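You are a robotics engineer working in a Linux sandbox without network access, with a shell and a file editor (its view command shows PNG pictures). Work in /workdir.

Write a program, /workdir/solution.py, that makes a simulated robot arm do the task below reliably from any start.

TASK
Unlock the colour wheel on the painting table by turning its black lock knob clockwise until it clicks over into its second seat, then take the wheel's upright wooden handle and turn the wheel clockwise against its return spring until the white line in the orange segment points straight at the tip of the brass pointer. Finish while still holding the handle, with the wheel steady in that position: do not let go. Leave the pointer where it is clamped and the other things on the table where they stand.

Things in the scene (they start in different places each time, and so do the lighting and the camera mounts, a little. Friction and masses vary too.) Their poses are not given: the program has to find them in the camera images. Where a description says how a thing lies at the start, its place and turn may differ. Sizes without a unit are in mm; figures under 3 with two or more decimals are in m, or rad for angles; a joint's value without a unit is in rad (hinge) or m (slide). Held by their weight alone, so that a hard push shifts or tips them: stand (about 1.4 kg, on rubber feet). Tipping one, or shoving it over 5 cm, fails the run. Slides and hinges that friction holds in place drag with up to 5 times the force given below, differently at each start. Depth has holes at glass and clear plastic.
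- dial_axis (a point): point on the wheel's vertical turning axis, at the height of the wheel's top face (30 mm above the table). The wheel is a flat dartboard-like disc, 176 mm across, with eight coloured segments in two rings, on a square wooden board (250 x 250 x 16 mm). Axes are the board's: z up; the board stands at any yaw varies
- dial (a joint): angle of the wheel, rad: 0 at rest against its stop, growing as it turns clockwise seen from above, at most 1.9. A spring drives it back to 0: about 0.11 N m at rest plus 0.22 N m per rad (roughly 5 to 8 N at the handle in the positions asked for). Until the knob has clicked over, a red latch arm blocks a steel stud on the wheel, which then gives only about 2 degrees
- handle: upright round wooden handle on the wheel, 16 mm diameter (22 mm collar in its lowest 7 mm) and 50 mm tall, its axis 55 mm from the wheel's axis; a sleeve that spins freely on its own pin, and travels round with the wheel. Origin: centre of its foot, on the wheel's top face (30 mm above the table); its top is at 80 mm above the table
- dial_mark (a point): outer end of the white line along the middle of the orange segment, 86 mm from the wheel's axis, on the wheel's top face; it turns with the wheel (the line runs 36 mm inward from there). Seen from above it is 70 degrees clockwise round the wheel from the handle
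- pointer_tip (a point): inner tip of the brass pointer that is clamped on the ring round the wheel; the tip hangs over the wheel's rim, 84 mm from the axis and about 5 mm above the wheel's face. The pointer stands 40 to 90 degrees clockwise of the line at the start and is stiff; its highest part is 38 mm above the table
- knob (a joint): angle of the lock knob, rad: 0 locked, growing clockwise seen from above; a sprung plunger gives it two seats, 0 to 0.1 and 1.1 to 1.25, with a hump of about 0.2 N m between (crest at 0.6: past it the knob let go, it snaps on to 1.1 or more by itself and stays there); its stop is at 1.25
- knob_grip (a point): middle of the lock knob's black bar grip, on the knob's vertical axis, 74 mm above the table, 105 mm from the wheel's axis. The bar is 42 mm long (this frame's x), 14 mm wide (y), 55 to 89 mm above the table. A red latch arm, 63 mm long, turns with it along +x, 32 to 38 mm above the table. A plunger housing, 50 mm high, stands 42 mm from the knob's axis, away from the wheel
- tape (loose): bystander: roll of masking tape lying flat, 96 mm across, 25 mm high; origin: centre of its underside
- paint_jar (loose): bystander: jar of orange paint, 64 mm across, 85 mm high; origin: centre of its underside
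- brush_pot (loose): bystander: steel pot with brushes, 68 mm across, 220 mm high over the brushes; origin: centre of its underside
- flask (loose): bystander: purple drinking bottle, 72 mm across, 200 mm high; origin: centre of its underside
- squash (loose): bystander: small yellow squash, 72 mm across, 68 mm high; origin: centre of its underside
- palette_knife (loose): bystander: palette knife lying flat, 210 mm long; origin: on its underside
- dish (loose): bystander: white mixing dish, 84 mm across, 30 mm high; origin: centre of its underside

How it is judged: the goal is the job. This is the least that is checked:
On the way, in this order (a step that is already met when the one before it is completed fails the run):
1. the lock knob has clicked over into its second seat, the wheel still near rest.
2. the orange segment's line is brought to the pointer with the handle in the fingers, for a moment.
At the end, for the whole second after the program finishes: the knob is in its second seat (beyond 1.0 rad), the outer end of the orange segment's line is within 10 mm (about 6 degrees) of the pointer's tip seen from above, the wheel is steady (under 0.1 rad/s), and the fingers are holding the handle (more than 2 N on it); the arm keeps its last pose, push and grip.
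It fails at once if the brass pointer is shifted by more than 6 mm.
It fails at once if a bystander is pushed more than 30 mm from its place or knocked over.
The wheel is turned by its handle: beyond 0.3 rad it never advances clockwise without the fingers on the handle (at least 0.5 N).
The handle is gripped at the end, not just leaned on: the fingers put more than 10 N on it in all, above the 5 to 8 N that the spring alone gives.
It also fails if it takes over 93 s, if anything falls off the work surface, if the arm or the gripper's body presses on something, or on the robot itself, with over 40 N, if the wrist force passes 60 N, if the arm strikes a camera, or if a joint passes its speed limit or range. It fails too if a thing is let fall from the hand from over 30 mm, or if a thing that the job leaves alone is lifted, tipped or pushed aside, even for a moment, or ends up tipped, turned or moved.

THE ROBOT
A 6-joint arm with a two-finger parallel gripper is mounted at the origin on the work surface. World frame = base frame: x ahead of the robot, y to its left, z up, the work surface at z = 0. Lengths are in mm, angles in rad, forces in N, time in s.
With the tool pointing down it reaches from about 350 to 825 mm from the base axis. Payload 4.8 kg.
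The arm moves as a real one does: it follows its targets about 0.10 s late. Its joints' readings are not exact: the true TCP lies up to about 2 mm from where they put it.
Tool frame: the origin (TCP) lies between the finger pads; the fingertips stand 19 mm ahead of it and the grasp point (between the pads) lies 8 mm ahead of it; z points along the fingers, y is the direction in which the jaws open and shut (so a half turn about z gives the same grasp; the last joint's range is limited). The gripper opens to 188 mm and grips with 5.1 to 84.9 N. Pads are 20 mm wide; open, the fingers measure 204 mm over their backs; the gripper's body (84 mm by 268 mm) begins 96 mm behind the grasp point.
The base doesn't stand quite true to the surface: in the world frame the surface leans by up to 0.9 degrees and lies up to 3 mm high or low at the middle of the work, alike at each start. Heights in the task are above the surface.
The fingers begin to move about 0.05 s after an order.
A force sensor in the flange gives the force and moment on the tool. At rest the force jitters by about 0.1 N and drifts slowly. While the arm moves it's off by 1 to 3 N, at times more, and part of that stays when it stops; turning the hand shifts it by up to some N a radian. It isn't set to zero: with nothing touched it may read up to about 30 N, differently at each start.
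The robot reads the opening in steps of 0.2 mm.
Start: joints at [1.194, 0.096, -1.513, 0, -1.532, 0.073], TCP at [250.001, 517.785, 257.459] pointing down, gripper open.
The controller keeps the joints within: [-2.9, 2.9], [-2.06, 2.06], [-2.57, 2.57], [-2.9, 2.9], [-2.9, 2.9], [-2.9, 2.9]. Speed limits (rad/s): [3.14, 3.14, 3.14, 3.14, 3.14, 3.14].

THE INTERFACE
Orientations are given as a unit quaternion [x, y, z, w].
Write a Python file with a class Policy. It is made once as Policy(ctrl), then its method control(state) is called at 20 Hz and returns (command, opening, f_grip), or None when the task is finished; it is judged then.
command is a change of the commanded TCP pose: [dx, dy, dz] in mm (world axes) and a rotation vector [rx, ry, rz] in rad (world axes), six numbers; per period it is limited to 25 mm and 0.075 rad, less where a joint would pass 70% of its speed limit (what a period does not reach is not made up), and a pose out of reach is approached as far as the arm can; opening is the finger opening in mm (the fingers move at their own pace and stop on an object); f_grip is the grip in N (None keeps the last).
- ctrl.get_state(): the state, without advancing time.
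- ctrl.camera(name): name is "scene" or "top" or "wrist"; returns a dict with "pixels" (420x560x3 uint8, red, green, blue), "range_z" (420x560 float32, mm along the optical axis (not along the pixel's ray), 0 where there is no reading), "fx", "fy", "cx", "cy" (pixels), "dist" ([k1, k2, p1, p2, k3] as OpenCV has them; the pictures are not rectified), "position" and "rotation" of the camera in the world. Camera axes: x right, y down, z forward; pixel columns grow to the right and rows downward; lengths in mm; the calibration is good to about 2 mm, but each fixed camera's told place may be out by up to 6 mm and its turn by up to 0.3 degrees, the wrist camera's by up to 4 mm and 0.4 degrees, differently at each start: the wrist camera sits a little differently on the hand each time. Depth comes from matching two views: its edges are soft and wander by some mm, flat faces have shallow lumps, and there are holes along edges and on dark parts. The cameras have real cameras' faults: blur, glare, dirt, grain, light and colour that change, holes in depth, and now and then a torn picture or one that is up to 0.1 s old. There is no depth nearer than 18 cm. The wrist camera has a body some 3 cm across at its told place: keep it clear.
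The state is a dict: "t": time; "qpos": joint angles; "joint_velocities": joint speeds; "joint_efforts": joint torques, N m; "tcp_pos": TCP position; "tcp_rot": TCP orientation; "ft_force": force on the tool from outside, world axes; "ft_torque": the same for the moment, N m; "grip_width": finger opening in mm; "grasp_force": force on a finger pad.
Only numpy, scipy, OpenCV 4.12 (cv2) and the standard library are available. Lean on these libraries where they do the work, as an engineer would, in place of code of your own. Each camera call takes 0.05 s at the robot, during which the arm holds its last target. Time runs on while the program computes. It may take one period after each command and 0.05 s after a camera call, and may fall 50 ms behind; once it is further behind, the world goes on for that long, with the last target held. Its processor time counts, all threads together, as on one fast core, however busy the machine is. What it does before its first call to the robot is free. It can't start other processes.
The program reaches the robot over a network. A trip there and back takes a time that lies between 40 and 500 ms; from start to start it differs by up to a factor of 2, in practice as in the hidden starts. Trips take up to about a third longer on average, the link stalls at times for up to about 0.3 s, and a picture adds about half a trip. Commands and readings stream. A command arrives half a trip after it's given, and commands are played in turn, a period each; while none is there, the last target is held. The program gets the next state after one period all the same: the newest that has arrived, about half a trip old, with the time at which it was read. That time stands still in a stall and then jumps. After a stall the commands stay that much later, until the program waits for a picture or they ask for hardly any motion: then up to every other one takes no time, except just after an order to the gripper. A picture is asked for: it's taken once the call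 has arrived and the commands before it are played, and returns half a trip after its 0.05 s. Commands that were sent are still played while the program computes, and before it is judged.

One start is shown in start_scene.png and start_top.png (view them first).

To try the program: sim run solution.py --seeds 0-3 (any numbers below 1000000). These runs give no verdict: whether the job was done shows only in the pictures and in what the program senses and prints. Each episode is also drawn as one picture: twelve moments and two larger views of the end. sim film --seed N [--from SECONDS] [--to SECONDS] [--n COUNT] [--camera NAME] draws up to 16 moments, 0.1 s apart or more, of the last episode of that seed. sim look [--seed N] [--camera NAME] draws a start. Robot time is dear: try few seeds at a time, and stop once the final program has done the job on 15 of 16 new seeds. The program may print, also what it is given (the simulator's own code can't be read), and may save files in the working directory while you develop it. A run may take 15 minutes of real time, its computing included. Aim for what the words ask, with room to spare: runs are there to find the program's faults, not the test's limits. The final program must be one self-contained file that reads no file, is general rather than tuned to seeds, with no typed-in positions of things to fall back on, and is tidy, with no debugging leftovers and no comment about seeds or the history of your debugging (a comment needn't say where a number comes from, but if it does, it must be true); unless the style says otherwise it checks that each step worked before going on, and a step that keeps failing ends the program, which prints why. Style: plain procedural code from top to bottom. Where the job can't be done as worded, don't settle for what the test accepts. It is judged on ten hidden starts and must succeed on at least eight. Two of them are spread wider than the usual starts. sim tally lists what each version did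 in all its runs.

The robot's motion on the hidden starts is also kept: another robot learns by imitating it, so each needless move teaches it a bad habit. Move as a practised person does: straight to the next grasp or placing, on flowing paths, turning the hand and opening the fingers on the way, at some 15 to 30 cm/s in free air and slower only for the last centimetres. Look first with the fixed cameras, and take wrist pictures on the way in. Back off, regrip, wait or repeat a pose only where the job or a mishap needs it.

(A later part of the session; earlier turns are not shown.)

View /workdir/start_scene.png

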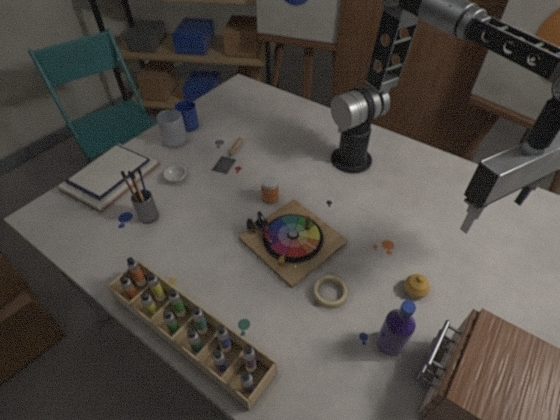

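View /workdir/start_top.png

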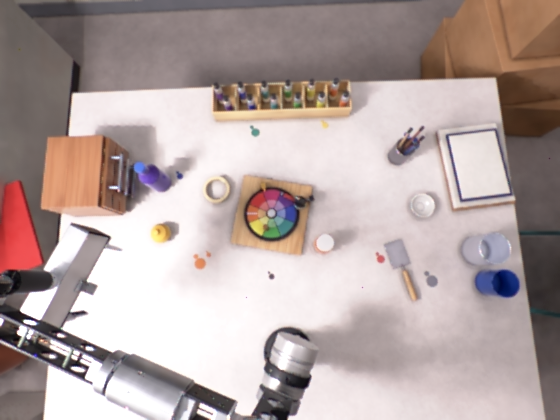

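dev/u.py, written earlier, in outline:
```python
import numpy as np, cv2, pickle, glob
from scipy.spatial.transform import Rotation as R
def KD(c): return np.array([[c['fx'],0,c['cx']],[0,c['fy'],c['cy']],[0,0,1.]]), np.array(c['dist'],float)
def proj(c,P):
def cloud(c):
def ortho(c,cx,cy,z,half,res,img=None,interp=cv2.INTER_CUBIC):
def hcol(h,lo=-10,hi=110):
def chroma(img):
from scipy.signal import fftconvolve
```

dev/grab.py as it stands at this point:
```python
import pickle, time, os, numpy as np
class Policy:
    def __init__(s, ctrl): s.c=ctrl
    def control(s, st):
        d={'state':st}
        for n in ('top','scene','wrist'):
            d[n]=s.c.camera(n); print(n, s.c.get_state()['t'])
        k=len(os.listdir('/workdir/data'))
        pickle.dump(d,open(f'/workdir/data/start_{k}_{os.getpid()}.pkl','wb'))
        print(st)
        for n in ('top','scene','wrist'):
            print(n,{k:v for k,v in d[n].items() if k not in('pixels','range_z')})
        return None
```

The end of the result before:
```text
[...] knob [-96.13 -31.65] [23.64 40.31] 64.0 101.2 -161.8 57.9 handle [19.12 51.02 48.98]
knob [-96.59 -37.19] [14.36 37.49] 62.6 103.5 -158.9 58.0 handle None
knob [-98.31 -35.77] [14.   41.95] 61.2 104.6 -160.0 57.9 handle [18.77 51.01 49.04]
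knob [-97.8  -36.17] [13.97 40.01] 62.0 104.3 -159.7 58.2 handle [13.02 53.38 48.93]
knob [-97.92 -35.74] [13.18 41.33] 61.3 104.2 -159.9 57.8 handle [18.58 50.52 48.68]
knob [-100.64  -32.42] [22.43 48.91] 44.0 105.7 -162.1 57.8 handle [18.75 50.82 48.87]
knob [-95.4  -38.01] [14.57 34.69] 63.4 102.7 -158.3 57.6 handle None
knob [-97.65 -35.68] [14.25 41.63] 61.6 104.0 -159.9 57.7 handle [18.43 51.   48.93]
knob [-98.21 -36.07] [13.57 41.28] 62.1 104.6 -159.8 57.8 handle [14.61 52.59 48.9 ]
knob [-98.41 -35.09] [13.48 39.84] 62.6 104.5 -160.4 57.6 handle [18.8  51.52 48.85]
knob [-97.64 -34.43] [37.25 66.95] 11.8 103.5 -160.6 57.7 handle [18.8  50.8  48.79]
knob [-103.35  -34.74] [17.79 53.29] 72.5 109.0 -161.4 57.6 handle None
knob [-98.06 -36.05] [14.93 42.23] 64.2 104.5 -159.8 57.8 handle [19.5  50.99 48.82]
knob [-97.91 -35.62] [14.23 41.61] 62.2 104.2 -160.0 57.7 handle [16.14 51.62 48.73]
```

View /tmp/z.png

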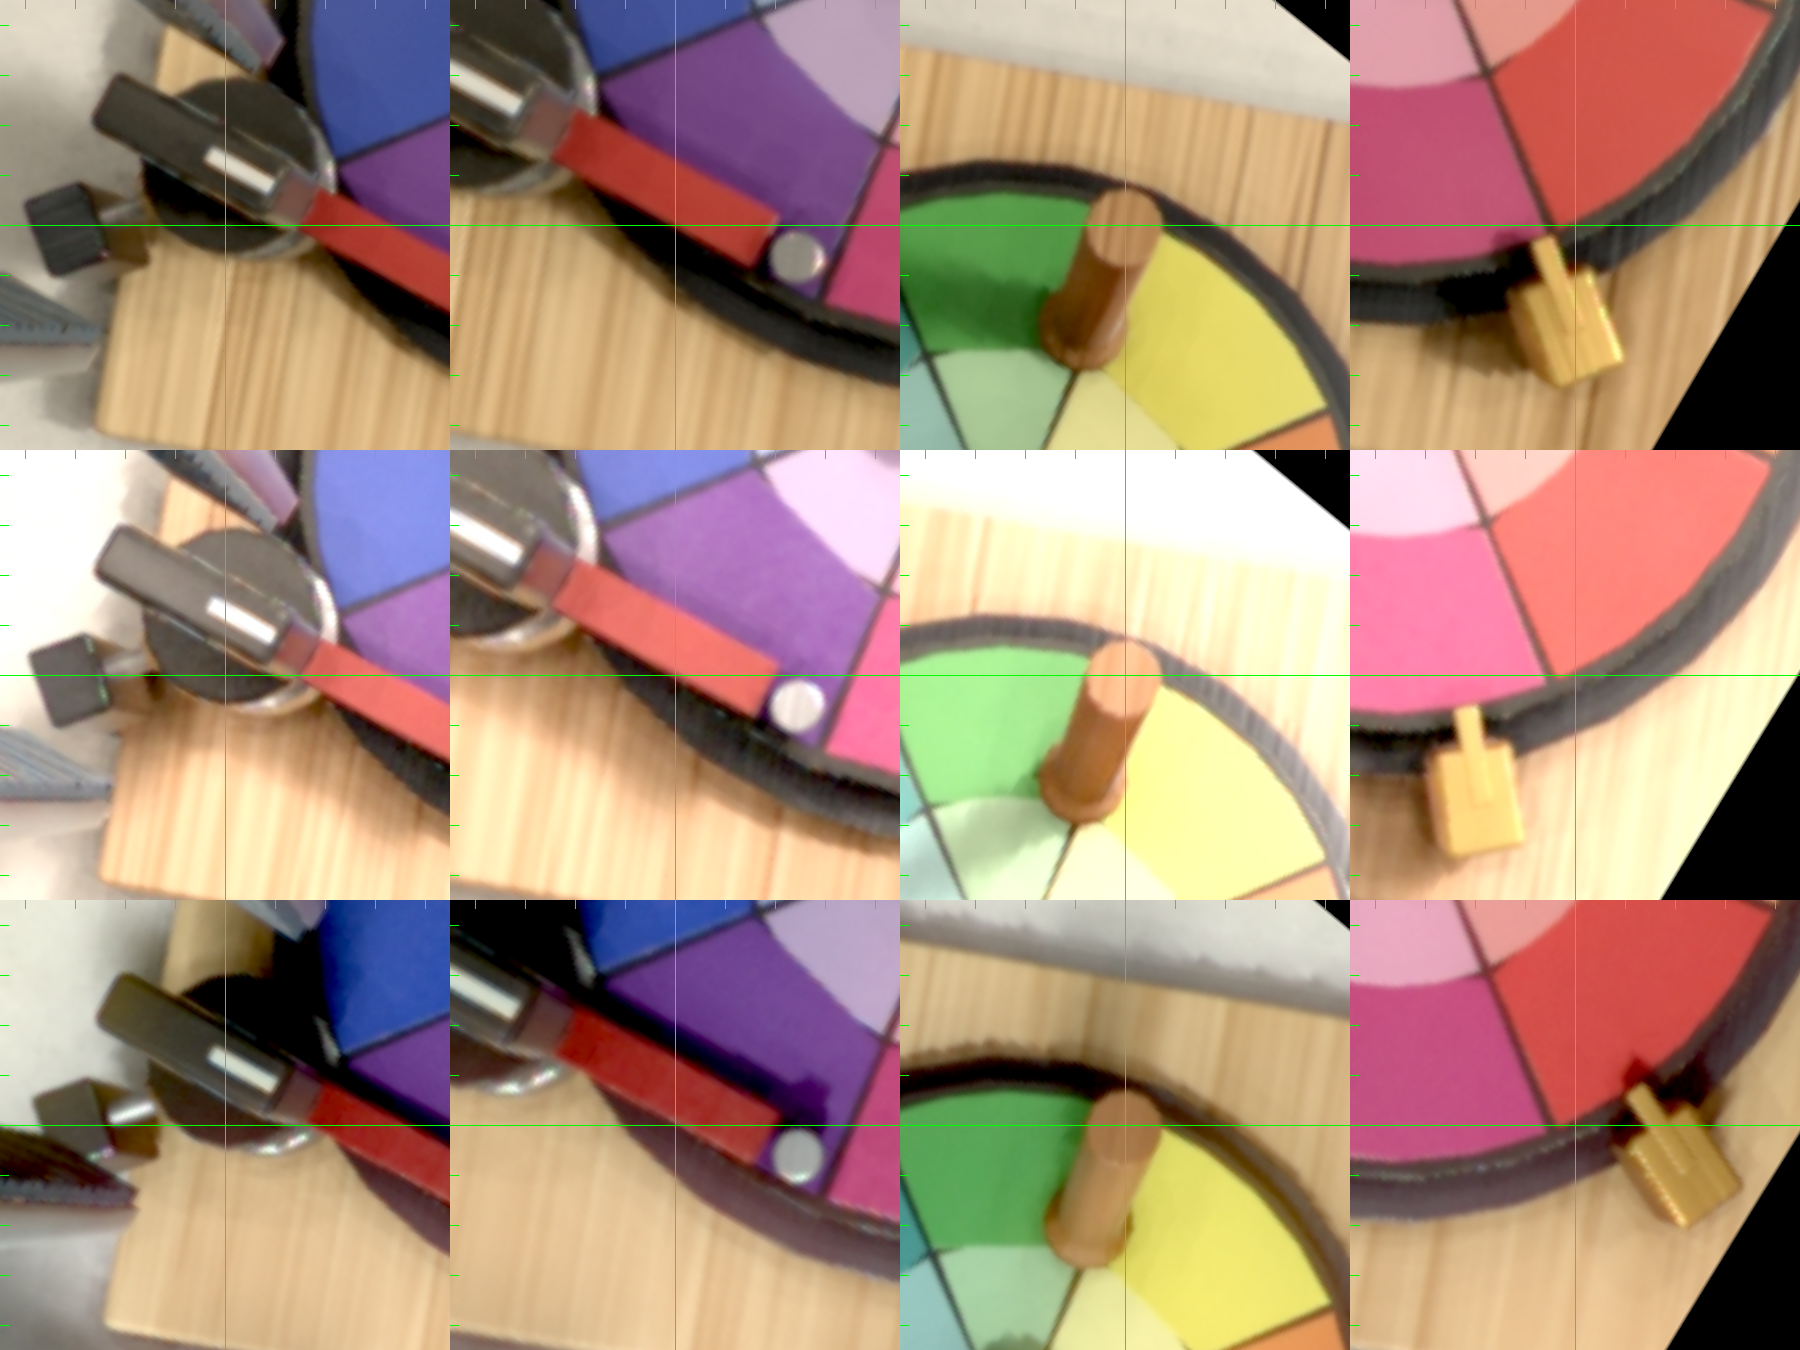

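```bash
cd /workdir/dev; python3 -c "
from u import *
rows=[]
for f in sorted(glob.glob('../data/start*')):
    d=pickle.load(open(f,'rb'));c=d['top']
    P=cloud(c);h=P[...,2].astype(np.float32);h[c['range_z']==0]=-100
    rows.append(np.hstack([c['pixels'][70:300,40:460,::-1],hcol(h,0,260)[70:300,40:460]]))
cv2.imwrite('/tmp/z.png',np.vstack([np.hstack(rows[i:i+2]) for i in (0,2,4)]))
"; cd ..; for s in 10 11 12 13 14 15 16 17 18 19 20 21 22 23 24 25; do sim look --seed $s --camera top; done | awk '{print $2}' > /tmp/l.txt; python3 -c "
import cv2,numpy as np
I=[cv2.imread(l.strip())[70:300,60:480] for l in open('/tmp/l.txt')]
cv2.imwrite('/tmp/y.png',np.vstack([np.hstack(I[i:i+4]) for i in range(0,16,4)]))"
```

View /tmp/z.png

View /tmp/y.png

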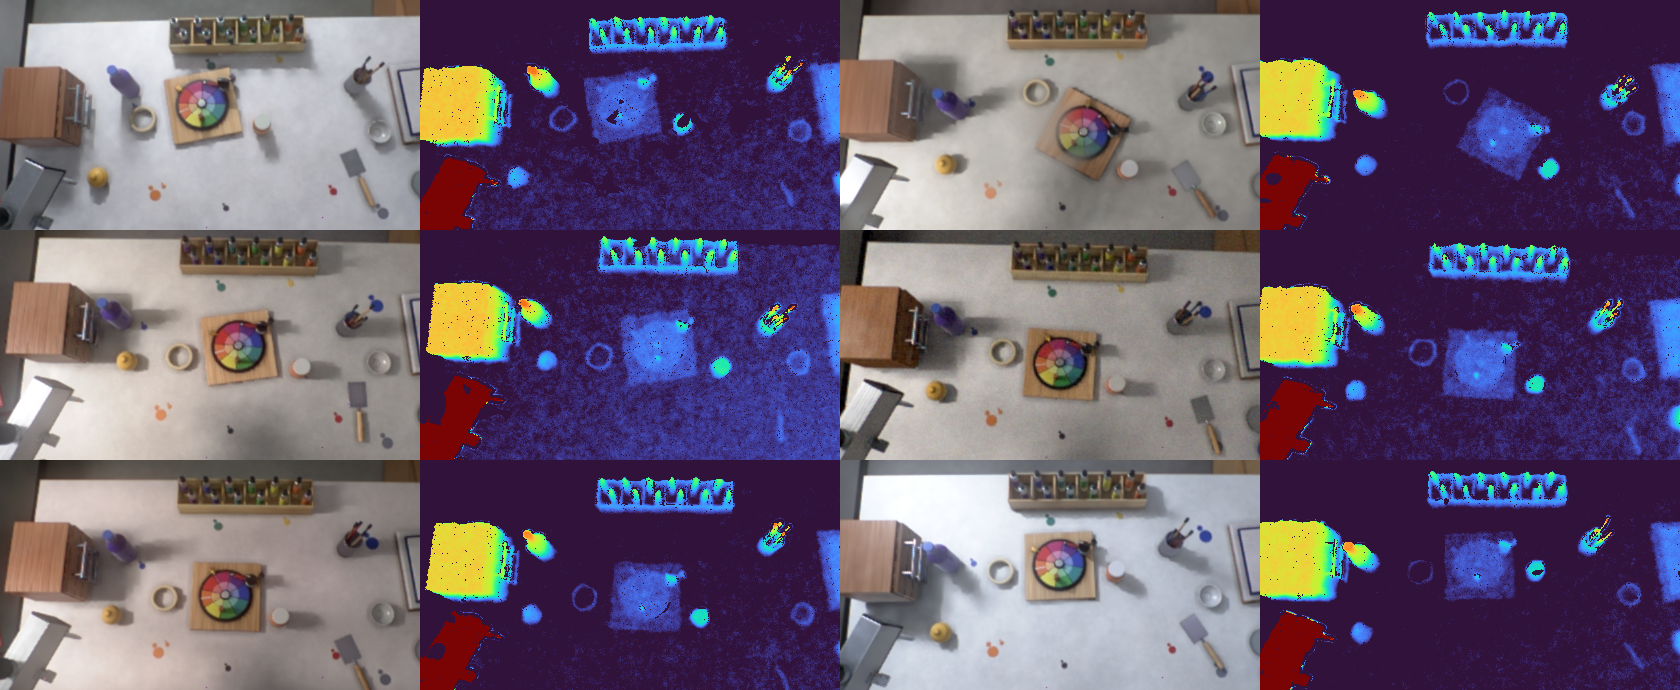

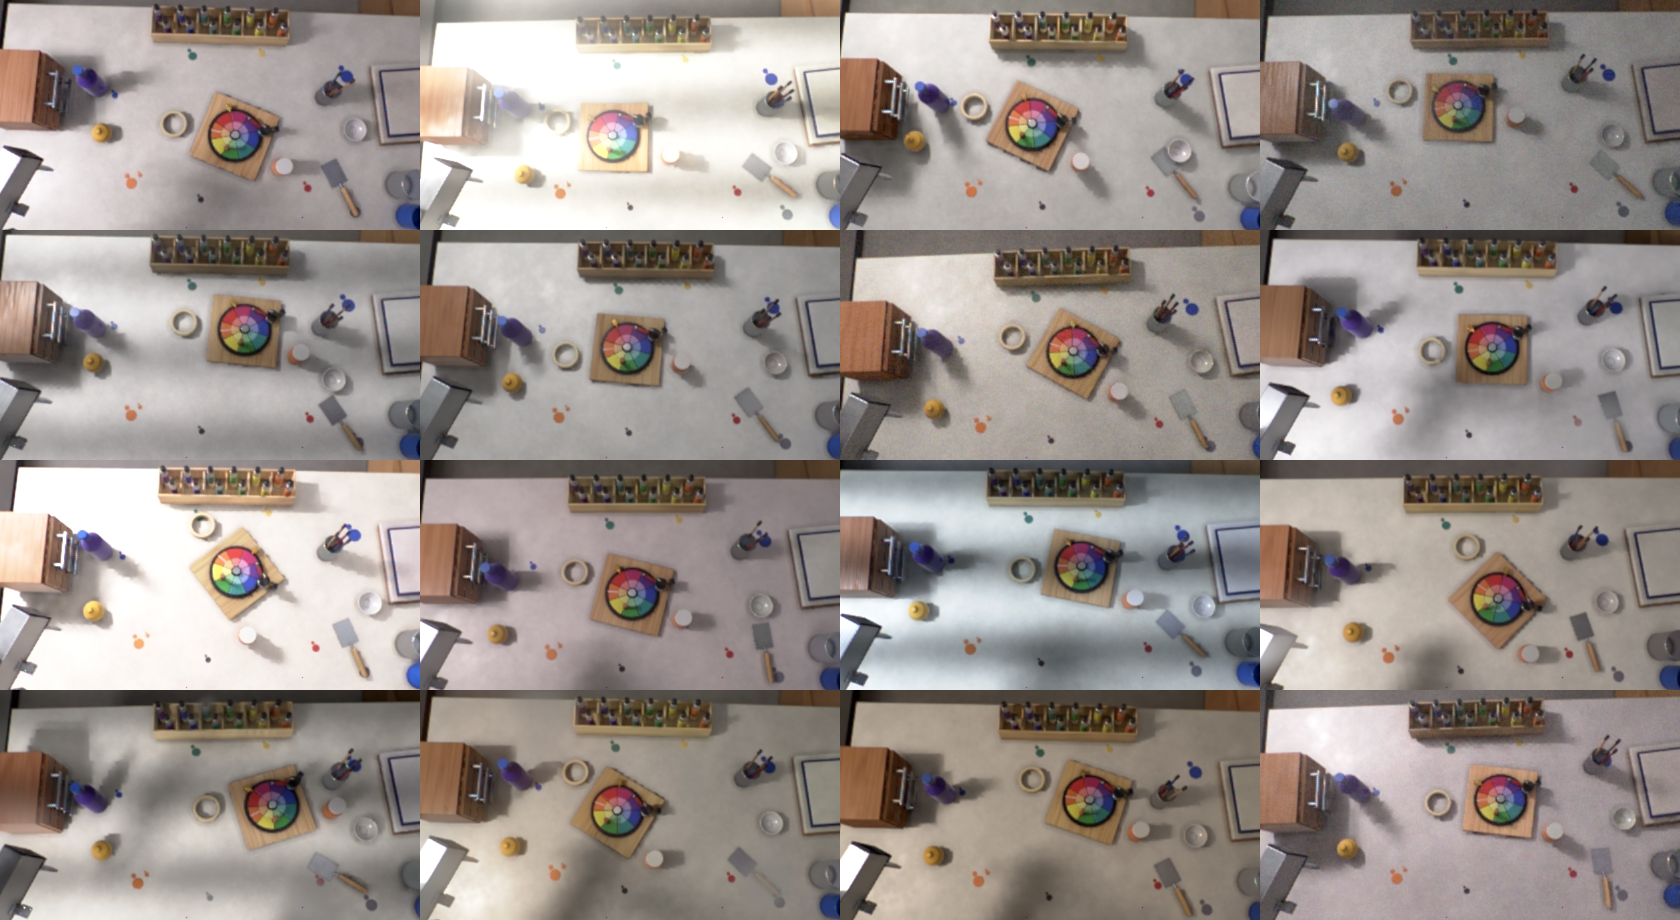

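```bash
cd /workdir; sed -i 's/^        print(st)$//; s/^            print(n,{k.*/            pass/; s/start_{k}_/tight_{k}_/' dev/grab.py; sim run dev/grab.py --seeds 22,24 | tail -3; cd dev; cat > v5.py <<'E'
from u import *
import sys
rows=[]
for f in sorted(glob.glob('../data/tight*'))+sorted(glob.glob('../data/start*'))[:2]:
    d=pickle.load(open(f,'rb')); im=np.zeros((600,900,3),np.uint8)
    x,y,a,_,_=coarse(d['top']); a+=np.radians(38); K=np.array([x,y])+105*np.array([np.cos(a-2.79),np.sin(a-2.79)])
    px=lambda p:(int(450-(p[1]-y)),int(300-(p[0]-x)))
    for n,col in(('scene',(0,255,0)),('top',(0,0,255))):
        P=cloud(d[n])[d[n]['range_z']>0]
        if n=='top':
            for p in P[(P[:,2]>60)&(P[:,2]<150)]: cv2.circle(im,px(p),1,(120,120,120),-1)
        P=P[(P[:,2]>150)&(P[:,2]<400)]
        for p in P: cv2.circle(im,px(p),1,col,-1)
        print(n,np.sort(np.hypot(*(P[:,:2]-K).T))[:6].round())
    cv2.circle(im,px([x,y]),88,(255,255,255)); cv2.circle(im,px(K),140,(255,255,0))
    for t in (0,1.1):
        b=a-.49-t; e=np.array([np.cos(b),np.sin(b)]); n=np.array([-e[1],e[0]])
        cv2.polylines(im,[np.array([px(K+i*42*e+j*134*n) for i,j in((1,1),(1,-1),(-1,-1),(-1,1))])],True,(255,100,0))
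    rows.append(im)
cv2.imwrite('/tmp/z.png',np.vstack([np.hstack(rows[:2]),np.hstack(rows[2:])]))
E
python3 v5.py
```

View /tmp/z.png

```text
    scene 0.9083
    wrist 1.5333
2 run
scene [129. 130. 130. 132. 132. 133.]
top [133. 135. 135. 135. 135. 136.]
scene [128. 129. 129. 131. 133. 134.]
top [126. 126. 127. 128. 128. 129.]
scene [324. 326. 327. 327. 327. 328.]
top [328. 328. 330. 332. 333. 333.]
scene [265. 268. 270. 272. 273. 273.]
top [272. 273. 277. 277. 279. 283.]
```

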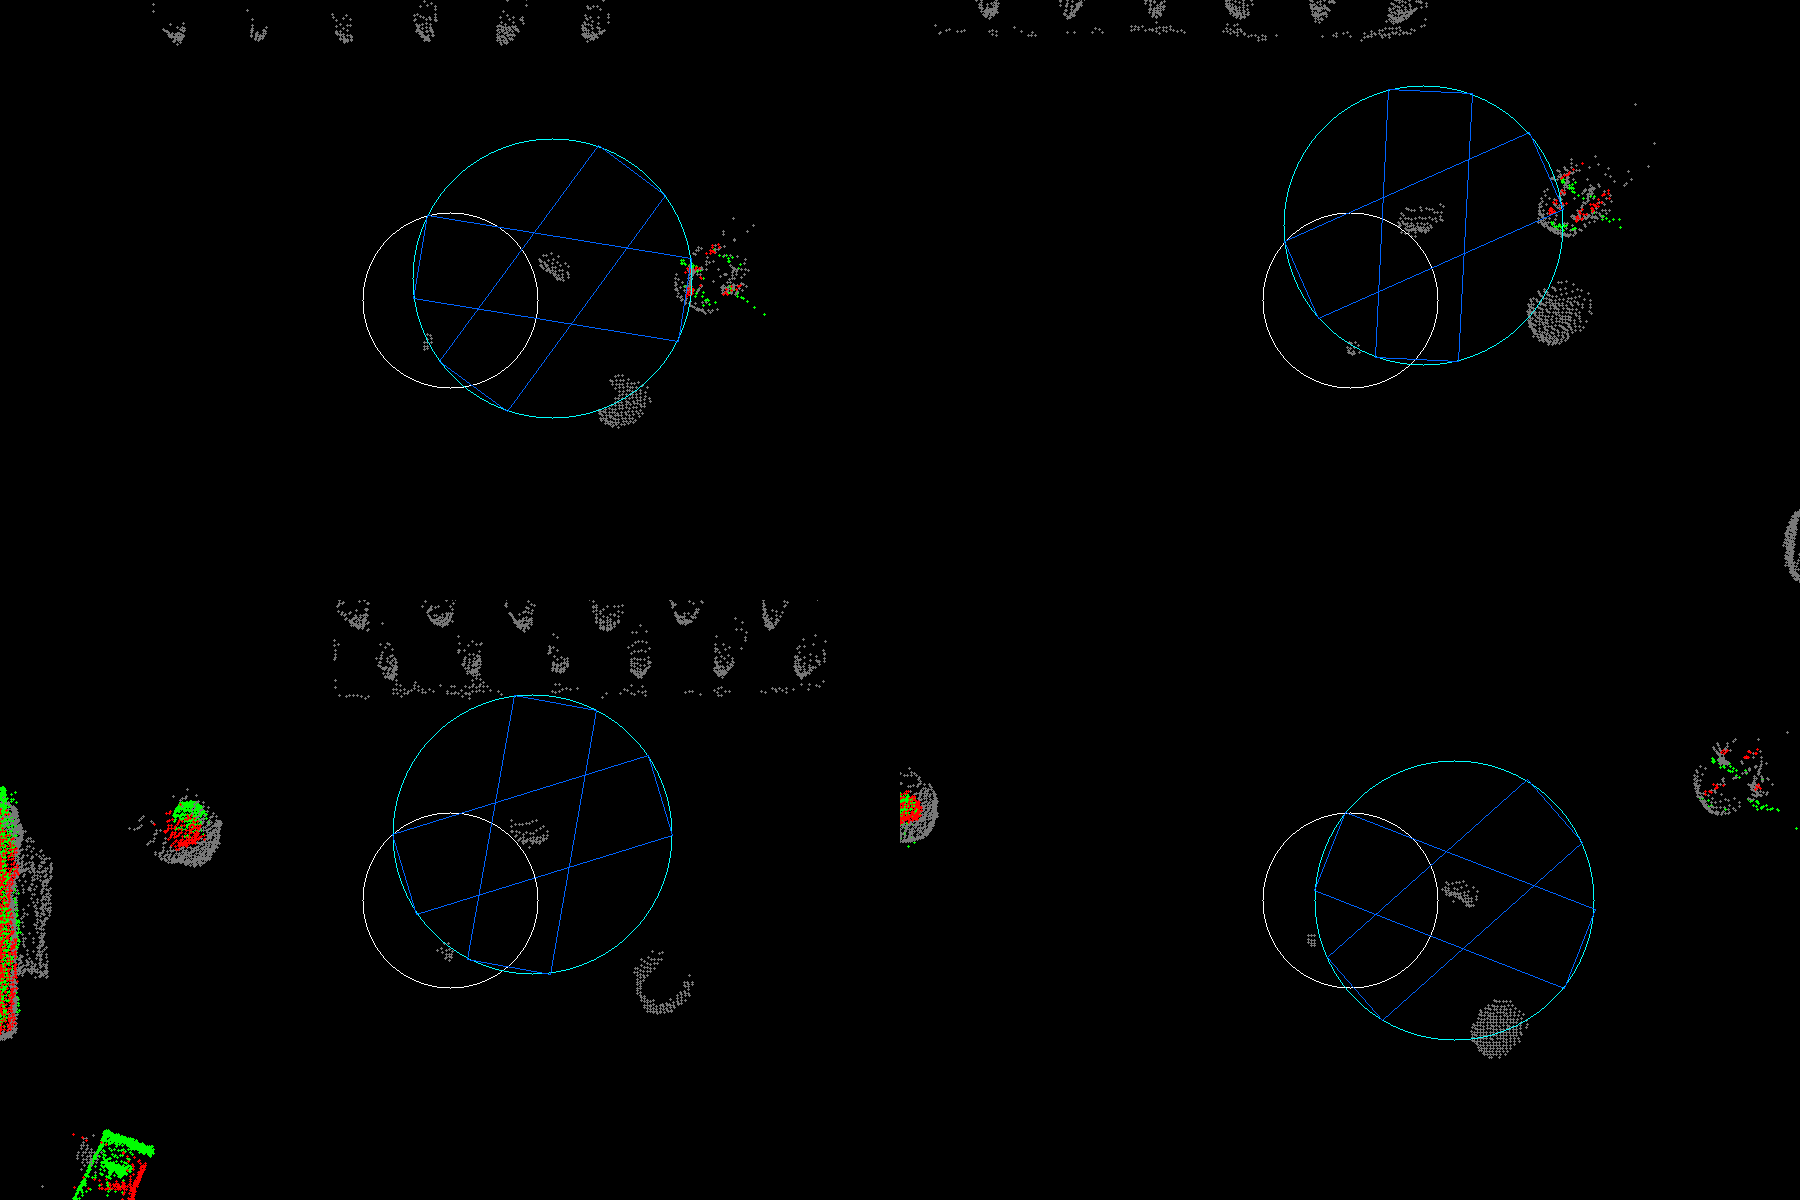

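```bash
cd /workdir; cat > solution.py <<'E'
"""Unlock the colour wheel, then turn it until its white line meets the brass pointer.

Lengths are in mm, angles in rad, anticlockwise seen from above unless noted.
The wheel's frame has its origin on the axis, on the face; x runs along the white line.
A hand pose is [x, y, z, lean about x, lean about y, yaw], with the tool pointing down.
The job itself is do_job(), at the end of the file.
"""
from collections import namedtuple
from types import SimpleNamespace

import cv2
import numpy as np
from scipy.ndimage import gaussian_filter1d
from scipy.optimize import least_squares
from scipy.signal import fftconvolve
from scipy.signal.windows import tukey
from scipy.spatial.transform import Rotation

DEG = np.pi / 180

# The robot
PERIOD = 0.05
START_POSE = (250.001, 517.785, 257.459, 0.0, 0.0, 1.194 - 0.073)
WRIST_RANGE = 2.7               # the part of the last joint's range that is used
BODY_HALF = (42.0, 134.0)       # gripper body, along the tool's x and y
BODY_BEHIND_TCP = 88.0
PAD_HALF_WIDTH, PAD_END = 9.0, 16.0     # outline of a pad as the wrist camera sees it
FORCE_LIMIT = 35.0

# How the stand is built, in the wheel's frame with the wheel at rest
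FACE_HEIGHT = 30.0              # above the table
PAINT_RADIUS = 84.0
HUE_PHASE = 39 * DEG            # from the side where the hue is pure red to the line
HANDLE_RADIUS, HANDLE_BEARING, HANDLE_WIDTH = 55.0, 70 * DEG, 16.0
KNOB_RADIUS, KNOB_BEARING = 105.0, -160 * DEG
BAR_LOCKED, BAR_WIDTH, BAR_LENGTH = -28 * DEG, 14.0, 42.0

# The plan; heights are the TCP's, above the wheel's face
VIEW_HEIGHT, KNOB_HEIGHT, HANDLE_HEIGHT = 115.0, 52.0, 38.0
FULL_TURN, SHORT_TURN = 1.1, 0.8        # after the short turn the plunger does the rest
SECOND_SEAT = 1.0
FINGER_ROOM = 28.0
GRIP = 40.0
CLEARANCE = 25.0
AIM_TOLERANCE = 1.5 * DEG
TRIES = 3

Wheel = namedtuple("Wheel", "centre lean bearing")


class StepFailed(Exception):
    """A step keeps failing, so the job is given up."""


# ---------------------------------------------------------------- geometry

def wrap(angle):
    return (angle + np.pi) % (2 * np.pi) - np.pi


def polar(radius, bearing, z=0.0):
    radius, bearing, z = np.broadcast_arrays(radius, bearing, z)
    return np.stack([radius * np.cos(bearing), radius * np.sin(bearing), z], -1)


def frame(lean, yaw):
    return Rotation.from_rotvec([*lean, 0.0]) * Rotation.from_rotvec([0.0, 0.0, yaw])


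def to_world(wheel, points):
    return points @ frame(wheel.lean, wheel.bearing).as_matrix().T + wheel.centre


def hand_pose(wheel, point, yaw):
    """The hand square to the wheel, at a point of the wheel's frame."""
    return np.r_[to_world(wheel, point), wheel.lean, yaw]


def wrist_angle(pose):
    """The last joint's angle in a hand pose."""
    return np.arctan2(pose[1], pose[0]) - pose[5]


def unwound(pose):
    """The same pose, with its yaw counted the way the last joint can reach it."""
    return np.r_[pose[:5], pose[5] + wrist_angle(pose) - wrap(wrist_angle(pose))]


# ---------------------------------------------------------------- cameras

def project(cam, points):
    """Pixel coordinates and depths of world points."""
    local = (points - cam["position"]) @ Rotation.from_quat(cam["rotation"]).as_matrix()
    x, y = local[..., 0] / local[..., 2], local[..., 1] / local[..., 2]
    k1, k2, p1, p2, k3 = cam["dist"]
    r2 = np.minimum(x * x + y * y, 1.5)
    radial = 1 + r2 * (k1 + r2 * (k2 + r2 * k3))
    u = x * radial + 2 * p1 * x * y + p2 * (r2 + 2 * x * x)
    v = y * radial + 2 * p2 * x * y + p1 * (r2 + 2 * y * y)
    return np.stack([u * cam["fx"] + cam["cx"], v * cam["fy"] + cam["cy"]], -1), local[..., 2]


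def pixels_at(image, uv, interpolation=cv2.INTER_LINEAR):
    maps = uv.reshape(len(uv), -1, 2).astype(np.float32)
    return cv2.remap(image, maps, None, interpolation).reshape(uv.shape[:-1] + image.shape[2:])


def colours_at(cam, points):
    return pixels_at(cam["pixels"].astype(np.float32), project(cam, points)[0])


def surface_at(cam, points):
    """What the depth picture shows on the ray through each point; NaN in holes."""
    uv, depth = project(cam, points)
    seen = pixels_at(cam["range_z"], uv, cv2.INTER_NEAREST)
    scale = np.where(seen > 0, seen / depth, np.nan)
    return cam["position"] + (points - cam["position"]) * scale[..., None]


def level_grid(xs, ys, z):
    return np.stack(np.broadcast_arrays(xs[:, None], ys[None, :], z), -1)


def remounted(cam, error):
    """The camera moved by a mounting error: shift and rotation vector in its own axes."""
    told = Rotation.from_quat(cam["rotation"])
    return dict(cam, position=cam["position"] + told.apply(error[:3]),
                rotation=(told * Rotation.from_rotvec(error[3:])).as_quat())


def peaks(response, offsets):
    """Place (between samples) and height of the highest point of each row."""
    rows = np.arange(len(response))
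    best = np.clip(response.argmax(1), 1, len(offsets) - 2)
    left, mid, right = (response[rows, best + k] for k in (-1, 0, 1))
    shift = np.clip(0.5 * (left - right) / np.minimum(left - 2 * mid + right, -1e-6), -1, 1)
    return offsets[best] + shift * (offsets[1] - offsets[0]), mid


# ---------------------------------------------------------------- perception

def find_mount_error(cam, state):
    """The wrist camera's mounting error, from the outlines of the open finger pads."""
    points, along, outward = [], [], []
    for y in (-state["grip_width"] / 2, state["grip_width"] / 2):
        for s in np.linspace(-1, 1, 13):
            points += [(6 * s, y, PAD_END), (-PAD_HALF_WIDTH, y, 12 * s)]
            along += [(1, 0, 0), (0, 0, 1)]
            outward += [(0, 0, 1), (-1, 0, 0)]
    hand = Rotation.from_quat(state["tcp_rot"])
    points = hand.apply(points) + state["tcp_pos"]
    uv = project(cam, points)[0]
    normal = (project(cam, points + hand.apply(along))[0] - uv)[:, ::-1] * (-1, 1)
    normal /= np.linalg.norm(normal, axis=1, keepdims=True)
    away = project(cam, points + hand.apply(outward))[0] - uv
    normal *= np.sign((away * normal).sum(1, keepdims=True))

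    grey = cv2.cvtColor(cam["pixels"], cv2.COLOR_RGB2GRAY).astype(np.float32)
    spread = np.array([4.0, 4.0, 4.0, 0.006, 0.006, 0.006])
    error = np.zeros(6)
    for reach in (14, 4):
        uv = project(remounted(cam, error), points)[0]
        offsets = np.arange(-reach, reach + 0.1, 0.25)
        profiles = pixels_at(grey, uv[:, None] + offsets[:, None] * normal[:, None])
        edges = uv + peaks(gaussian_filter1d(profiles, 3, order=1), offsets)[0][:, None] * normal

        def misfit(trial):
            gaps = ((project(remounted(cam, trial), points)[0] - edges) * normal).sum(1)
            return np.r_[gaps, trial / spread]

        fit = least_squares(misfit, error, loss="soft_l1", f_scale=0.7, x_scale=spread, ftol=1e-3)
        error = fit.x
    on_outline = np.mean(abs(fit.fun[:-6]) < 0.8)
    return error if on_outline > 0.8 and np.all(abs(error) < 1.5 * spread) else None


def find_wheel(cam, xs, ys):
    """The wheel's rough pose on a grid of places: where the hue runs once round a disc."""
    step = xs[1] - xs[0]
    rgb = colours_at(cam, level_grid(xs, ys, FACE_HEIGHT)) + 8
    red, green, blue = np.moveaxis(rgb / rgb.sum(-1, keepdims=True), -1, 0)
    hue = red - (green + blue) / 2 + 0.866j * (green - blue)
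    hue -= np.median(hue.real) + 1j * np.median(hue.imag)
    hue /= abs(hue) + 0.05
    span = np.arange(-(PAINT_RADIUS // step), PAINT_RADIUS // step + 1) * step
    disc = span[:, None] + 1j * span[None, :]
    kernel = np.exp(-1j * np.angle(disc)) * ((abs(disc) > 20) & (abs(disc) < PAINT_RADIUS))
    match = fftconvolve(hue, kernel[::-1, ::-1] / abs(kernel).sum(), "same")
    i, j = np.unravel_index(abs(match).argmax(), match.shape)
    if abs(match[i, j]) < 0.38:
        return None
    return Wheel(np.array([xs[i], ys[j], FACE_HEIGHT]), np.zeros(2), HUE_PHASE - np.angle(match[i, j]))


def find_tall_things(cam, centre):
    """Points round the stand that are high enough to be in the way of the gripper's body."""
    span = np.arange(-450.0, 450.0, 3.0)
    points = surface_at(cam, level_grid(centre[0] + span, centre[1] + span, 150.0)).reshape(-1, 3)
    distance = np.hypot(*(points - centre)[:, :2].T)
    return points[(points[:, 2] > 110) & (points[:, 2] < 260) & (distance > 130) & (distance < 330)]


def fit_face(cam, wheel):
    """The wheel with its height and lean taken from the depth picture."""
    ring = polar(np.arange(24.0, 78.0, 2.0)[:, None], np.arange(0, 360, 3) * DEG)
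    points = surface_at(cam, to_world(wheel, ring)).reshape(-1, 3) - wheel.centre
    points = points[abs(points[:, 2]) < 12]
    if len(points) < 400:
        return None
    terms = np.c_[points[:, :2], np.ones(len(points))]
    plane = np.array([0.0, 0.0, np.median(points[:, 2])])
    for tolerance in (3.0, 1.5, 1.0):
        near = abs(terms @ plane - points[:, 2]) < tolerance
        plane = np.linalg.lstsq(terms[near], points[near, 2], rcond=None)[0]
    return Wheel(wheel.centre + (0, 0, plane[2]), np.array([plane[1], -plane[0]]), wheel.bearing)


def fit_wheel(cam, rough):
    """The wheel's exact pose, from the dark spokes and the rim of the painted face."""
    wheel = fit_face(cam, rough)
    if wheel is None:
        return None
    light = np.log(cam["pixels"].max(-1).astype(np.float32) + 10)
    radii, spokes = (a.ravel() for a in np.meshgrid(np.arange(22.0, 81.0, 3.0), np.arange(22.5, 360, 45) * DEG))
    rim = np.arange(1.5, 360, 3) * DEG

    turns = np.arange(-20, 20.1, 0.5) * DEG
    fan = pixels_at(light, project(cam, to_world(wheel, polar(radii[:, None], spokes[:, None] + turns)))[0])
    darkness = np.maximum(gaussian_filter1d(fan, 2, order=2, mode="nearest"), 0).sum(0)
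    wheel = wheel._replace(bearing=wheel.bearing + turns[gaussian_filter1d(darkness, 4).argmax()])

    points = np.r_[polar(radii, spokes), polar(PAINT_RADIUS, rim)]
    normal = np.r_[polar(1.0, spokes + np.pi / 2), polar(1.0, rim)]
    slopes = np.c_[normal[:, :2], np.cross(points, normal)[:, 2], (points * normal).sum(1)]
    for reach in (8.0, 4.0, 2.5):
        offsets = np.arange(-reach, reach + 0.1, 0.25)
        across = points[:, None] + offsets[:, None] * normal[:, None]
        profiles = pixels_at(light, project(cam, to_world(wheel, across))[0])
        response = np.r_[4 * gaussian_filter1d(profiles[:len(radii)], 2.5, order=2, mode="nearest"),
                         -gaussian_filter1d(profiles[len(radii):], 2, order=1, mode="nearest")]
        gaps, strength = peaks(response, offsets)
        seen = strength > 0.015
        if seen.mean() < 0.4:
            return None
        fit = least_squares(lambda q: slopes[seen] @ q - gaps[seen], np.zeros(4), lambda q: slopes[seen],
                            loss="cauchy", f_scale=reach / 8, x_scale=[1, 1, 0.02, 0.02], ftol=1e-3)
        wheel = Wheel(to_world(wheel, np.r_[fit.x[:2], 0.0]), wheel.lean, wheel.bearing + fit.x[2])
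    return wheel if np.sum(abs(fit.fun) < 0.5) > 0.55 * len(points) else None


def find_strip(values, offsets, half_width):
    """How much a strip stands out from both its sides; values[candidate, along, across]."""
    inside = values[..., abs(offsets) < half_width].mean((1, 2))
    sides = [values[..., sign * offsets > half_width].mean((1, 2)) for sign in (-1, 1)]
    return inside - np.maximum(*sides), inside - np.mean(sides, 0)


def find_pointer(cam, wheel):
    """The pointer's angle clockwise of the line: its brass tongue crosses the black rim."""
    angles = np.arange(-25, 125, 0.25) * DEG
    offsets = np.arange(-4.75, 5, 0.5)
    radii = np.arange(86.0, 91.0)
    strips = polar(radii[:, None], offsets / radii[:, None] - angles[:, None, None], 6.0)
    rgb = colours_at(cam, to_world(wheel, strips))
    contrast, centring = find_strip(np.log(np.maximum(rgb[..., 1] - rgb[..., 2] / 2, 0) + 15), offsets, 2.25)
    clamp = surface_at(cam, to_world(wheel, polar(np.arange(95.0, 104.0), -angles[:, None], 3.0)))
    contrast[np.mean(clamp[..., 2] < wheel.centre[2] - 7, 1) > 0.5] = 0
    best = contrast.argmax()
    near = abs(angles - angles[best]) < 4 * DEG
    if contrast[best] < max(0.25, 1.5 * contrast[~near].max()):
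        return None
    return angles[near][centring[near].argmax()]


def find_knob_angle(cam, wheel):
    """How far the knob is turned clockwise, from its red latch arm."""
    angles = np.arange(-0.3, 1.5, 0.01)
    offsets = np.arange(-8.5, 9)
    direction = BAR_LOCKED - angles[:, None, None]
    strips = (polar(KNOB_RADIUS, KNOB_BEARING, 7.0) + polar(np.arange(30.0, 60.0, 2.0)[:, None], direction)
              + polar(offsets, direction + np.pi / 2))
    rgb = colours_at(cam, to_world(wheel, strips))
    redness = (rgb[..., 0] - rgb[..., 1:].max(-1)) / (rgb[..., 0] + 20)
    contrast, centring = find_strip(redness, offsets, 5.0)
    best = contrast.argmax()
    near = abs(angles - angles[best]) < 0.1
    return angles[near][centring[near].argmax()] if contrast[best] > 0.08 else None


def read_stand(cam, rough):
    """The wheel at rest, the knob's angle and the pointer's angle, from a wrist picture."""
    span = np.arange(-150.0, 150.0, 3.0)
    rough = find_wheel(cam, rough.centre[0] + span, rough.centre[1] + span)
    wheel = rough and fit_wheel(cam, rough)
    if wheel is None:
        return None
    knob, pointer = find_knob_angle(cam, wheel), find_pointer(cam, wheel)
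    return None if knob is None or pointer is None else (wheel, knob, pointer)


def read_aim(cam, expected):
    """The turned wheel and the angle still to go clockwise, from a wrist picture."""
    wheel = fit_wheel(cam, expected)
    pointer = wheel and find_pointer(cam, wheel)
    return None if pointer is None else (wheel, pointer)


# ---------------------------------------------------------------- planning

def body_clearance(poses, things):
    """The least distance between the gripper's body and the tall things over some hand poses."""
    least = np.inf
    for pose in poses:
        local = (things - pose[:3]) @ frame(pose[3:5], pose[5]).as_matrix()
        outside = np.c_[abs(local[:, :2]) - BODY_HALF, BODY_BEHIND_TCP - local[:, 2]]
        least = np.linalg.norm(np.maximum(outside, 0), axis=1).min(initial=least)
    return least


def first_clear(sweeps, things):
    """Index of the first sweep that the wrist can do with room to spare, or else of the roomiest."""
    room = [min(body_clearance(sweep, things), CLEARANCE)
            if max(abs(wrist_angle(pose)) for pose in sweep) < WRIST_RANGE else -1 for sweep in sweeps]
    if max(room) <= 0:
        raise StepFailed("there is no grasp that keeps the gripper clear of the bystanders")
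    return int(np.argmax(room))


def knob_pose(wheel, knob, twist):
    point = polar(KNOB_RADIUS, KNOB_BEARING, KNOB_HEIGHT)
    return unwound(hand_pose(wheel, point, wheel.bearing + BAR_LOCKED - knob + twist))


def choose_knob_grasp(wheel, things):
    """The hand's twist against the bar, the turn and the width held; across the bar if there is room."""
    options = [(twist * DEG, turn, width)
               for twists, width in (((0, 180), BAR_WIDTH), ((-90, 90), BAR_LENGTH))
               for twist in twists for turn in (FULL_TURN, SHORT_TURN)]
    sweeps = [knob_pose(wheel, 0.0, twist) - np.outer(np.linspace(0, turn, 8), np.eye(6)[5])
              for twist, turn, _ in options]
    return options[first_clear(sweeps, things)]


def handle_poses(wheel, turns, yaw):
    """The hand on the handle for clockwise turns of the wheel; the sleeve spins, so the yaw is kept."""
    return np.array([hand_pose(wheel, polar(HANDLE_RADIUS, HANDLE_BEARING - turn, HANDLE_HEIGHT), yaw)
                     for turn in turns])


def choose_handle_yaw(wheel, pointer, things):
    """A yaw with the camera towards the knob; best if a pad bears the spring's load at the end."""
    best = HANDLE_BEARING - np.pi - 0.7 * pointer
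    twists = sorted(np.arange(-200, -89, 10) * DEG, key=lambda twist: abs(twist - best))
    yaws = [unwound(handle_poses(wheel, [0.0], wheel.bearing + twist)[0])[5] for twist in twists]
    return yaws[first_clear([handle_poses(wheel, np.linspace(0, pointer, 5), yaw) for yaw in yaws], things)]


def view_pose(wheel, point, yaw):
    """The hand above a point of the wheel's frame, drawn back if the wheel would be out of sight."""
    ahead = polar(1.0, yaw - wheel.bearing)
    point = point - ahead * max(0.0, 20.0 + point @ ahead) * 1.0
    return hand_pose(wheel, np.r_[point[:2], VIEW_HEIGHT], yaw)


# ---------------------------------------------------------------- motion

def easing(cruise_time, ramp):
    """Each period's share of a move that speeds up and slows down smoothly."""
    ramp = min(ramp, max(0.25, np.sqrt(cruise_time * ramp)))
    duration = max(cruise_time, ramp) + ramp
    speed = tukey(int(np.ceil(duration / PERIOD)) + 2, 2 * ramp / duration)[1:-1]
    return speed / speed.sum()


def leg(change, speed, ramp=0.5):
    """Pose steps of a straight move."""
    cruise_time = max(np.linalg.norm(change[:3]) / speed, abs(change[5]) / 1.2)
    return np.outer(easing(cruise_time, ramp), change)


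def blend(first, second, overlap):
    """Two moves made into one curve: the second begins some seconds before the first ends."""
    start = len(first) - min(round(overlap / PERIOD), len(first), len(second))
    steps = np.zeros((start + len(second), 6))
    steps[:len(first)] += first
    steps[start:] += second
    return steps


def vertical(height):
    return height * np.eye(6)[2]


def travel(start, goal, lift=0.0):
    """Steps through free air: up if asked, across, and down at the end, all in one curve."""
    rise = goal[2] - start[2]
    across = leg(goal - start - vertical(rise), 280.0)
    if lift:
        return blend(leg(vertical(rise), 200.0, 0.4), across, 0.4)
    return blend(across, leg(vertical(rise), 150.0), 1.2)


def approach(start, goal):
    """Steps down to a grasp: the hand is lined up before the fingertips get there."""
    drop = vertical(goal[2] - start[2])
    return blend(leg(goal - start - drop, 150.0, 0.35), leg(drop, 120.0), 0.5)


def play(robot, steps):
    """Send pose steps, one a period, watching the wrist force."""
    force = robot.state["ft_force"]
    for step in steps:
        if np.linalg.norm(robot.state["ft_force"] - force) > FORCE_LIMIT:
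            raise StepFailed("the hand ran into something")
        before, robot.pose = robot.pose, robot.pose + step
        turn = frame(robot.pose[3:5], robot.pose[5]) * frame(before[3:5], before[5]).inv()
        yield np.r_[step[:3], turn.as_rotvec()], robot.opening, GRIP


def hold(robot, seconds):
    yield from play(robot, np.zeros((round(seconds / PERIOD), 6)))


def wait_until(robot, condition, seconds=2.5):
    for _ in range(round(seconds / PERIOD)):
        if condition(robot.state):
            return True
        yield from hold(robot, PERIOD)
    return False


def is_holding(state, width):
    return state["grasp_force"] > GRIP / 2 and abs(state["grip_width"] - width) < 4


def grasp(robot, width):
    """Close the fingers; tells whether they hold something of the given width."""
    robot.opening = 0.0
    return (yield from wait_until(robot, lambda state: is_holding(state, width)))


def release(robot, width):
    robot.opening = width + FINGER_ROOM
    yield from hold(robot, 0.2)


def look(robot, read, guess, what):
    """Let the arm settle and read a wrist picture; a poor one is taken again."""
    yield from hold(robot, 0.2)
    for _ in range(TRIES + 1):
        result = read(remounted(robot.ctrl.camera("wrist"), robot.mount_error), guess)
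        if result is not None:
            return result
        yield from hold(robot, PERIOD)
    raise StepFailed(f"the wrist camera cannot make out {what}")


def turn_wheel(robot, wheel, angle):
    """Carry the handle clockwise round the wheel's axis from where the hand is."""
    turns = np.r_[0.0, np.cumsum(easing(abs(angle) * HANDLE_RADIUS / 70.0, 0.6))] * angle
    yield from play(robot, np.diff(handle_poses(wheel, turns, robot.pose[5]), axis=0))


# ---------------------------------------------------------------- the job

def do_job(robot):
    # Find the stand and the tall things round it with the fixed cameras.
    for name in ("top", "scene") * TRIES:
        cam = robot.ctrl.camera(name)
        wheel = find_wheel(cam, np.arange(250.0, 900.0, 4.0), np.arange(-500.0, 500.0, 4.0))
        if wheel is not None:
            break
    else:
        raise StepFailed("the fixed cameras do not show the wheel")
    things = find_tall_things(cam, wheel.centre)
    twist, knob_turn, width = choose_knob_grasp(wheel, things)

    # Learn how the wrist camera sits on the hand.
    for _ in range(TRIES + 1):
        robot.mount_error = find_mount_error(robot.ctrl.camera("wrist"), robot.state)
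        if robot.mount_error is not None:
            break
    else:
        raise StepFailed("the wrist camera does not show the finger pads clearly")

    # Go above the knob and measure the stand from there.
    robot.opening = width + FINGER_ROOM
    view = view_pose(wheel, polar(KNOB_RADIUS, KNOB_BEARING), knob_pose(wheel, 0.0, twist)[5])
    yield from play(robot, travel(robot.pose, view))
    wheel, knob, pointer = yield from look(robot, read_stand, wheel, "the stand")

    # Turn the knob over, and see from above the handle that it sits in its second seat.
    for _ in range(TRIES):
        yield from play(robot, approach(robot.pose, knob_pose(wheel, knob, twist)))
        if (yield from grasp(robot, width)):
            yield from play(robot, leg(-(knob_turn - knob) * np.eye(6)[5], 100.0, 0.4))
        yield from release(robot, width)
        yaw = choose_handle_yaw(wheel, pointer, things)
        on_the_way = 0.8 * polar(HANDLE_RADIUS, HANDLE_BEARING) + 0.2 * polar(KNOB_RADIUS, KNOB_BEARING)
        view = view_pose(wheel, on_the_way, yaw)
        yield from play(robot, travel(robot.pose, view, lift=True))
        robot.opening = HANDLE_WIDTH + FINGER_ROOM
        wheel, knob, pointer = yield from look(robot, read_stand, wheel, "the stand")
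        if knob > SECOND_SEAT:
            break
        robot.opening = width + FINGER_ROOM
    else:
        raise StepFailed("the knob does not click over into its second seat")

    # Take the handle.
    for _ in range(TRIES):
        yield from play(robot, approach(robot.pose, handle_poses(wheel, [0.0], yaw)[0]))
        if (yield from grasp(robot, HANDLE_WIDTH)):
            break
        yield from release(robot, HANDLE_WIDTH)
        yield from play(robot, travel(robot.pose, view, lift=True))
        wheel, knob, pointer = yield from look(robot, read_stand, wheel, "the stand")
    else:
        raise StepFailed("the fingers do not get hold of the handle")

    # Turn the line to the pointer, look, and trim if it is not there yet.
    for _ in range(TRIES + 1):
        yield from turn_wheel(robot, wheel, pointer)
        expected = wheel._replace(bearing=wheel.bearing - pointer)
        wheel, pointer = yield from look(robot, read_aim, expected, "the line and the pointer")
        if not is_holding(robot.ctrl.get_state(), HANDLE_WIDTH):
            raise StepFailed("the handle slipped out of the fingers")
        if abs(pointer) < AIM_TOLERANCE:
            print(f"Done: holding the line {abs(pointer) / DEG:.1f} degrees from the pointer.")
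            return
    raise StepFailed(f"the line stays {abs(pointer) / DEG:.1f} degrees from the pointer")


class Policy:
    def __init__(self, ctrl):
        self.robot = SimpleNamespace(ctrl=ctrl, state=None, pose=np.array(START_POSE),
                                     opening=None, mount_error=None)
        self.job = do_job(self.robot)

    def control(self, state):
        self.robot.state = state
        try:
            return next(self.job, None)
        except StepFailed as why:
            print(f"Stopped: {why}.")
            return None
E
cat > dev/off.py <<'E'
import sys,time,pickle,glob; sys.path.insert(0,'/workdir')
from solution import *
np.set_printoptions(suppress=True,precision=2,linewidth=200)
for f in sorted(glob.glob('/workdir/data/tight*')+glob.glob('/workdir/data/start*')):
    d=pickle.load(open(f,'rb')); t=time.process_time()
    w=find_wheel(d['top'], np.arange(250.0, 900.0, 4.0), np.arange(-500.0, 500.0, 4.0)); th=find_tall_things(d['top'],w.centre); g=choose_knob_grasp(w,th); t1=time.process_time()
    e=find_mount_error(d['wrist'],d['state']); t2=time.process_time()
    print(w.centre,round(w.bearing/DEG),len(th),g,e[:3],e[3:]/DEG,round(t1-t,3),round(t2-t1,3),round(choose_handle_yaw(w,1.2,th)/DEG),round(time.process_time()-t2,3))
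for f in sorted(glob.glob('/workdir/data/hov*')):
    d=pickle.load(open(f,'rb')); e=find_mount_error(*d['w'][0])
    w=find_wheel(d['top'], np.arange(250.0, 900.0, 4.0), np.arange(-500.0, 500.0, 4.0))
    for c,st in d['w'][1:]:
        t=time.process_time(); r=read_stand(remounted(c,e),w)
        print(r and (r[0].centre,r[0].lean/DEG,round(r[0].bearing/DEG,2),round(r[1],3),round(r[2]/DEG,2)),round(time.process_time()-t,3))
E
OMP_NUM_THREADS=1 python3 dev/off.py
```

```text
[610. 136.  30.] 111 592 (0.0, 1.1, 14.0) [ 3.1  -1.04 -0.03] [0.06 0.11 0.16] 0.018 0.01 -49 0.005
[510. -24.  30.] 70 0 (0.0, 1.1, 14.0) [-0.12 -1.69  0.36] [0.06 0.05 0.27] 0.014 0.008 -90 0.004
[550.  24.  30.] 108 80 (0.0, 1.1, 14.0) [0.66 0.28 1.29] [0.04 0.05 0.13] 0.014 0.007 -52 0.004
[506.  60.  30.] 97 0 (0.0, 1.1, 14.0) [-0.09 -1.98 -1.47] [ 0.04 -0.04 -0.18] 0.013 0.008 -63 0.003
[502.  64.  30.] 98 0 (0.0, 1.1, 14.0) [ 0.54  1.98 -2.89] [-0.01  0.06  0.26] 0.014 0.009 -62 0.003
[602.  64.  30.] 101 8 (0.0, 1.1, 14.0) [-0.22  3.49 -1.21] [-0.04 -0.02 -0.09] 0.013 0.007 -59 0.004
[582. -76.  30.] 84 120 (-1.5707963267948966, 1.1, 42.0) [ 3.5   3.83 -0.63] [-0.04  0.13  0.17] 0.015 0.008 -76 0.004
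[ 562. -176.   30.] 116 197 (3.141592653589793, 0.8, 14.0) [-0.01 -0.48 -2.04] [-0.01  0.03  0.16] 0.013 0.008 -44 0.004
(array([504.99,  62.38,  28.  ]), array([-0.5 ,  0.74]), np.float64(97.55), np.float64(-0.01), np.float64(70.0)) 0.027
(array([504.95,  62.48,  28.01]), array([-0.53,  0.76]), np.float64(97.58), np.float64(-0.01), np.float64(70.0)) 0.027
(array([505.04,  62.44,  27.95]), array([-0.56,  0.9 ]), np.float64(97.55), np.float64(0.0), np.float64(70.0)) 0.026
(array([505.64,  62.55,  28.11]), array([-0.63,  0.78]), np.float64(97.57), np.float64(-0.03), np.float64(69.75)) 0.028
(array([505.47,  62.34,  28.06]), array([-0.65,  0.9 ]), np.float64(97.58), np.float64(-0.02), np.float64(70.0)) 0.028
(array([507.06, -21.93,  29.86]), array([-0.29,  1.09]), np.float64(71.57), np.float64(-0.03), np.float64(80.5)) 0.024
(array([507.25, -21.99,  29.76]), array([-0.31,  1.03]), np.float64(71.58), np.float64(-0.02), np.float64(80.5)) 0.025
None 0.002
(array([507.86, -22.03,  29.35]), array([-0.35,  0.76]), np.float64(71.58), np.float64(-0.05), np.float64(80.75)) 0.024
(array([507.87, -22.47,  29.49]), array([-0.48,  0.64]), np.float64(71.57), np.float64(-0.02), np.float64(80.5)) 0.024
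(array([620.93, 130.98,  27.53]), array([-0.67,  0.82]), np.float64(110.45), np.float64(-0.06), np.float64(55.5)) 0.028
(array([620.89, 131.08,  27.29]), array([-0.6 ,  0.83]), np.float64(110.45), np.float64(-0.05), np.float64(55.5)) 0.028
(array([621.16, 130.95,  27.36]), array([-0.58,  0.83]), np.float64(110.43), np.float64(-0.05), np.float64(55.5)) 0.026
(array([620.95, 131.59,  27.22]), array([-0.59,  0.88]), np.float64(110.45), np.float64(-0.03), np.float64(55.5)) 0.026
(array([621.13, 131.14,  27.33]), array([-0.56,  0.91]), np.float64(110.46), np.float64(-0.04), np.float64(55.75)) 0.027
```

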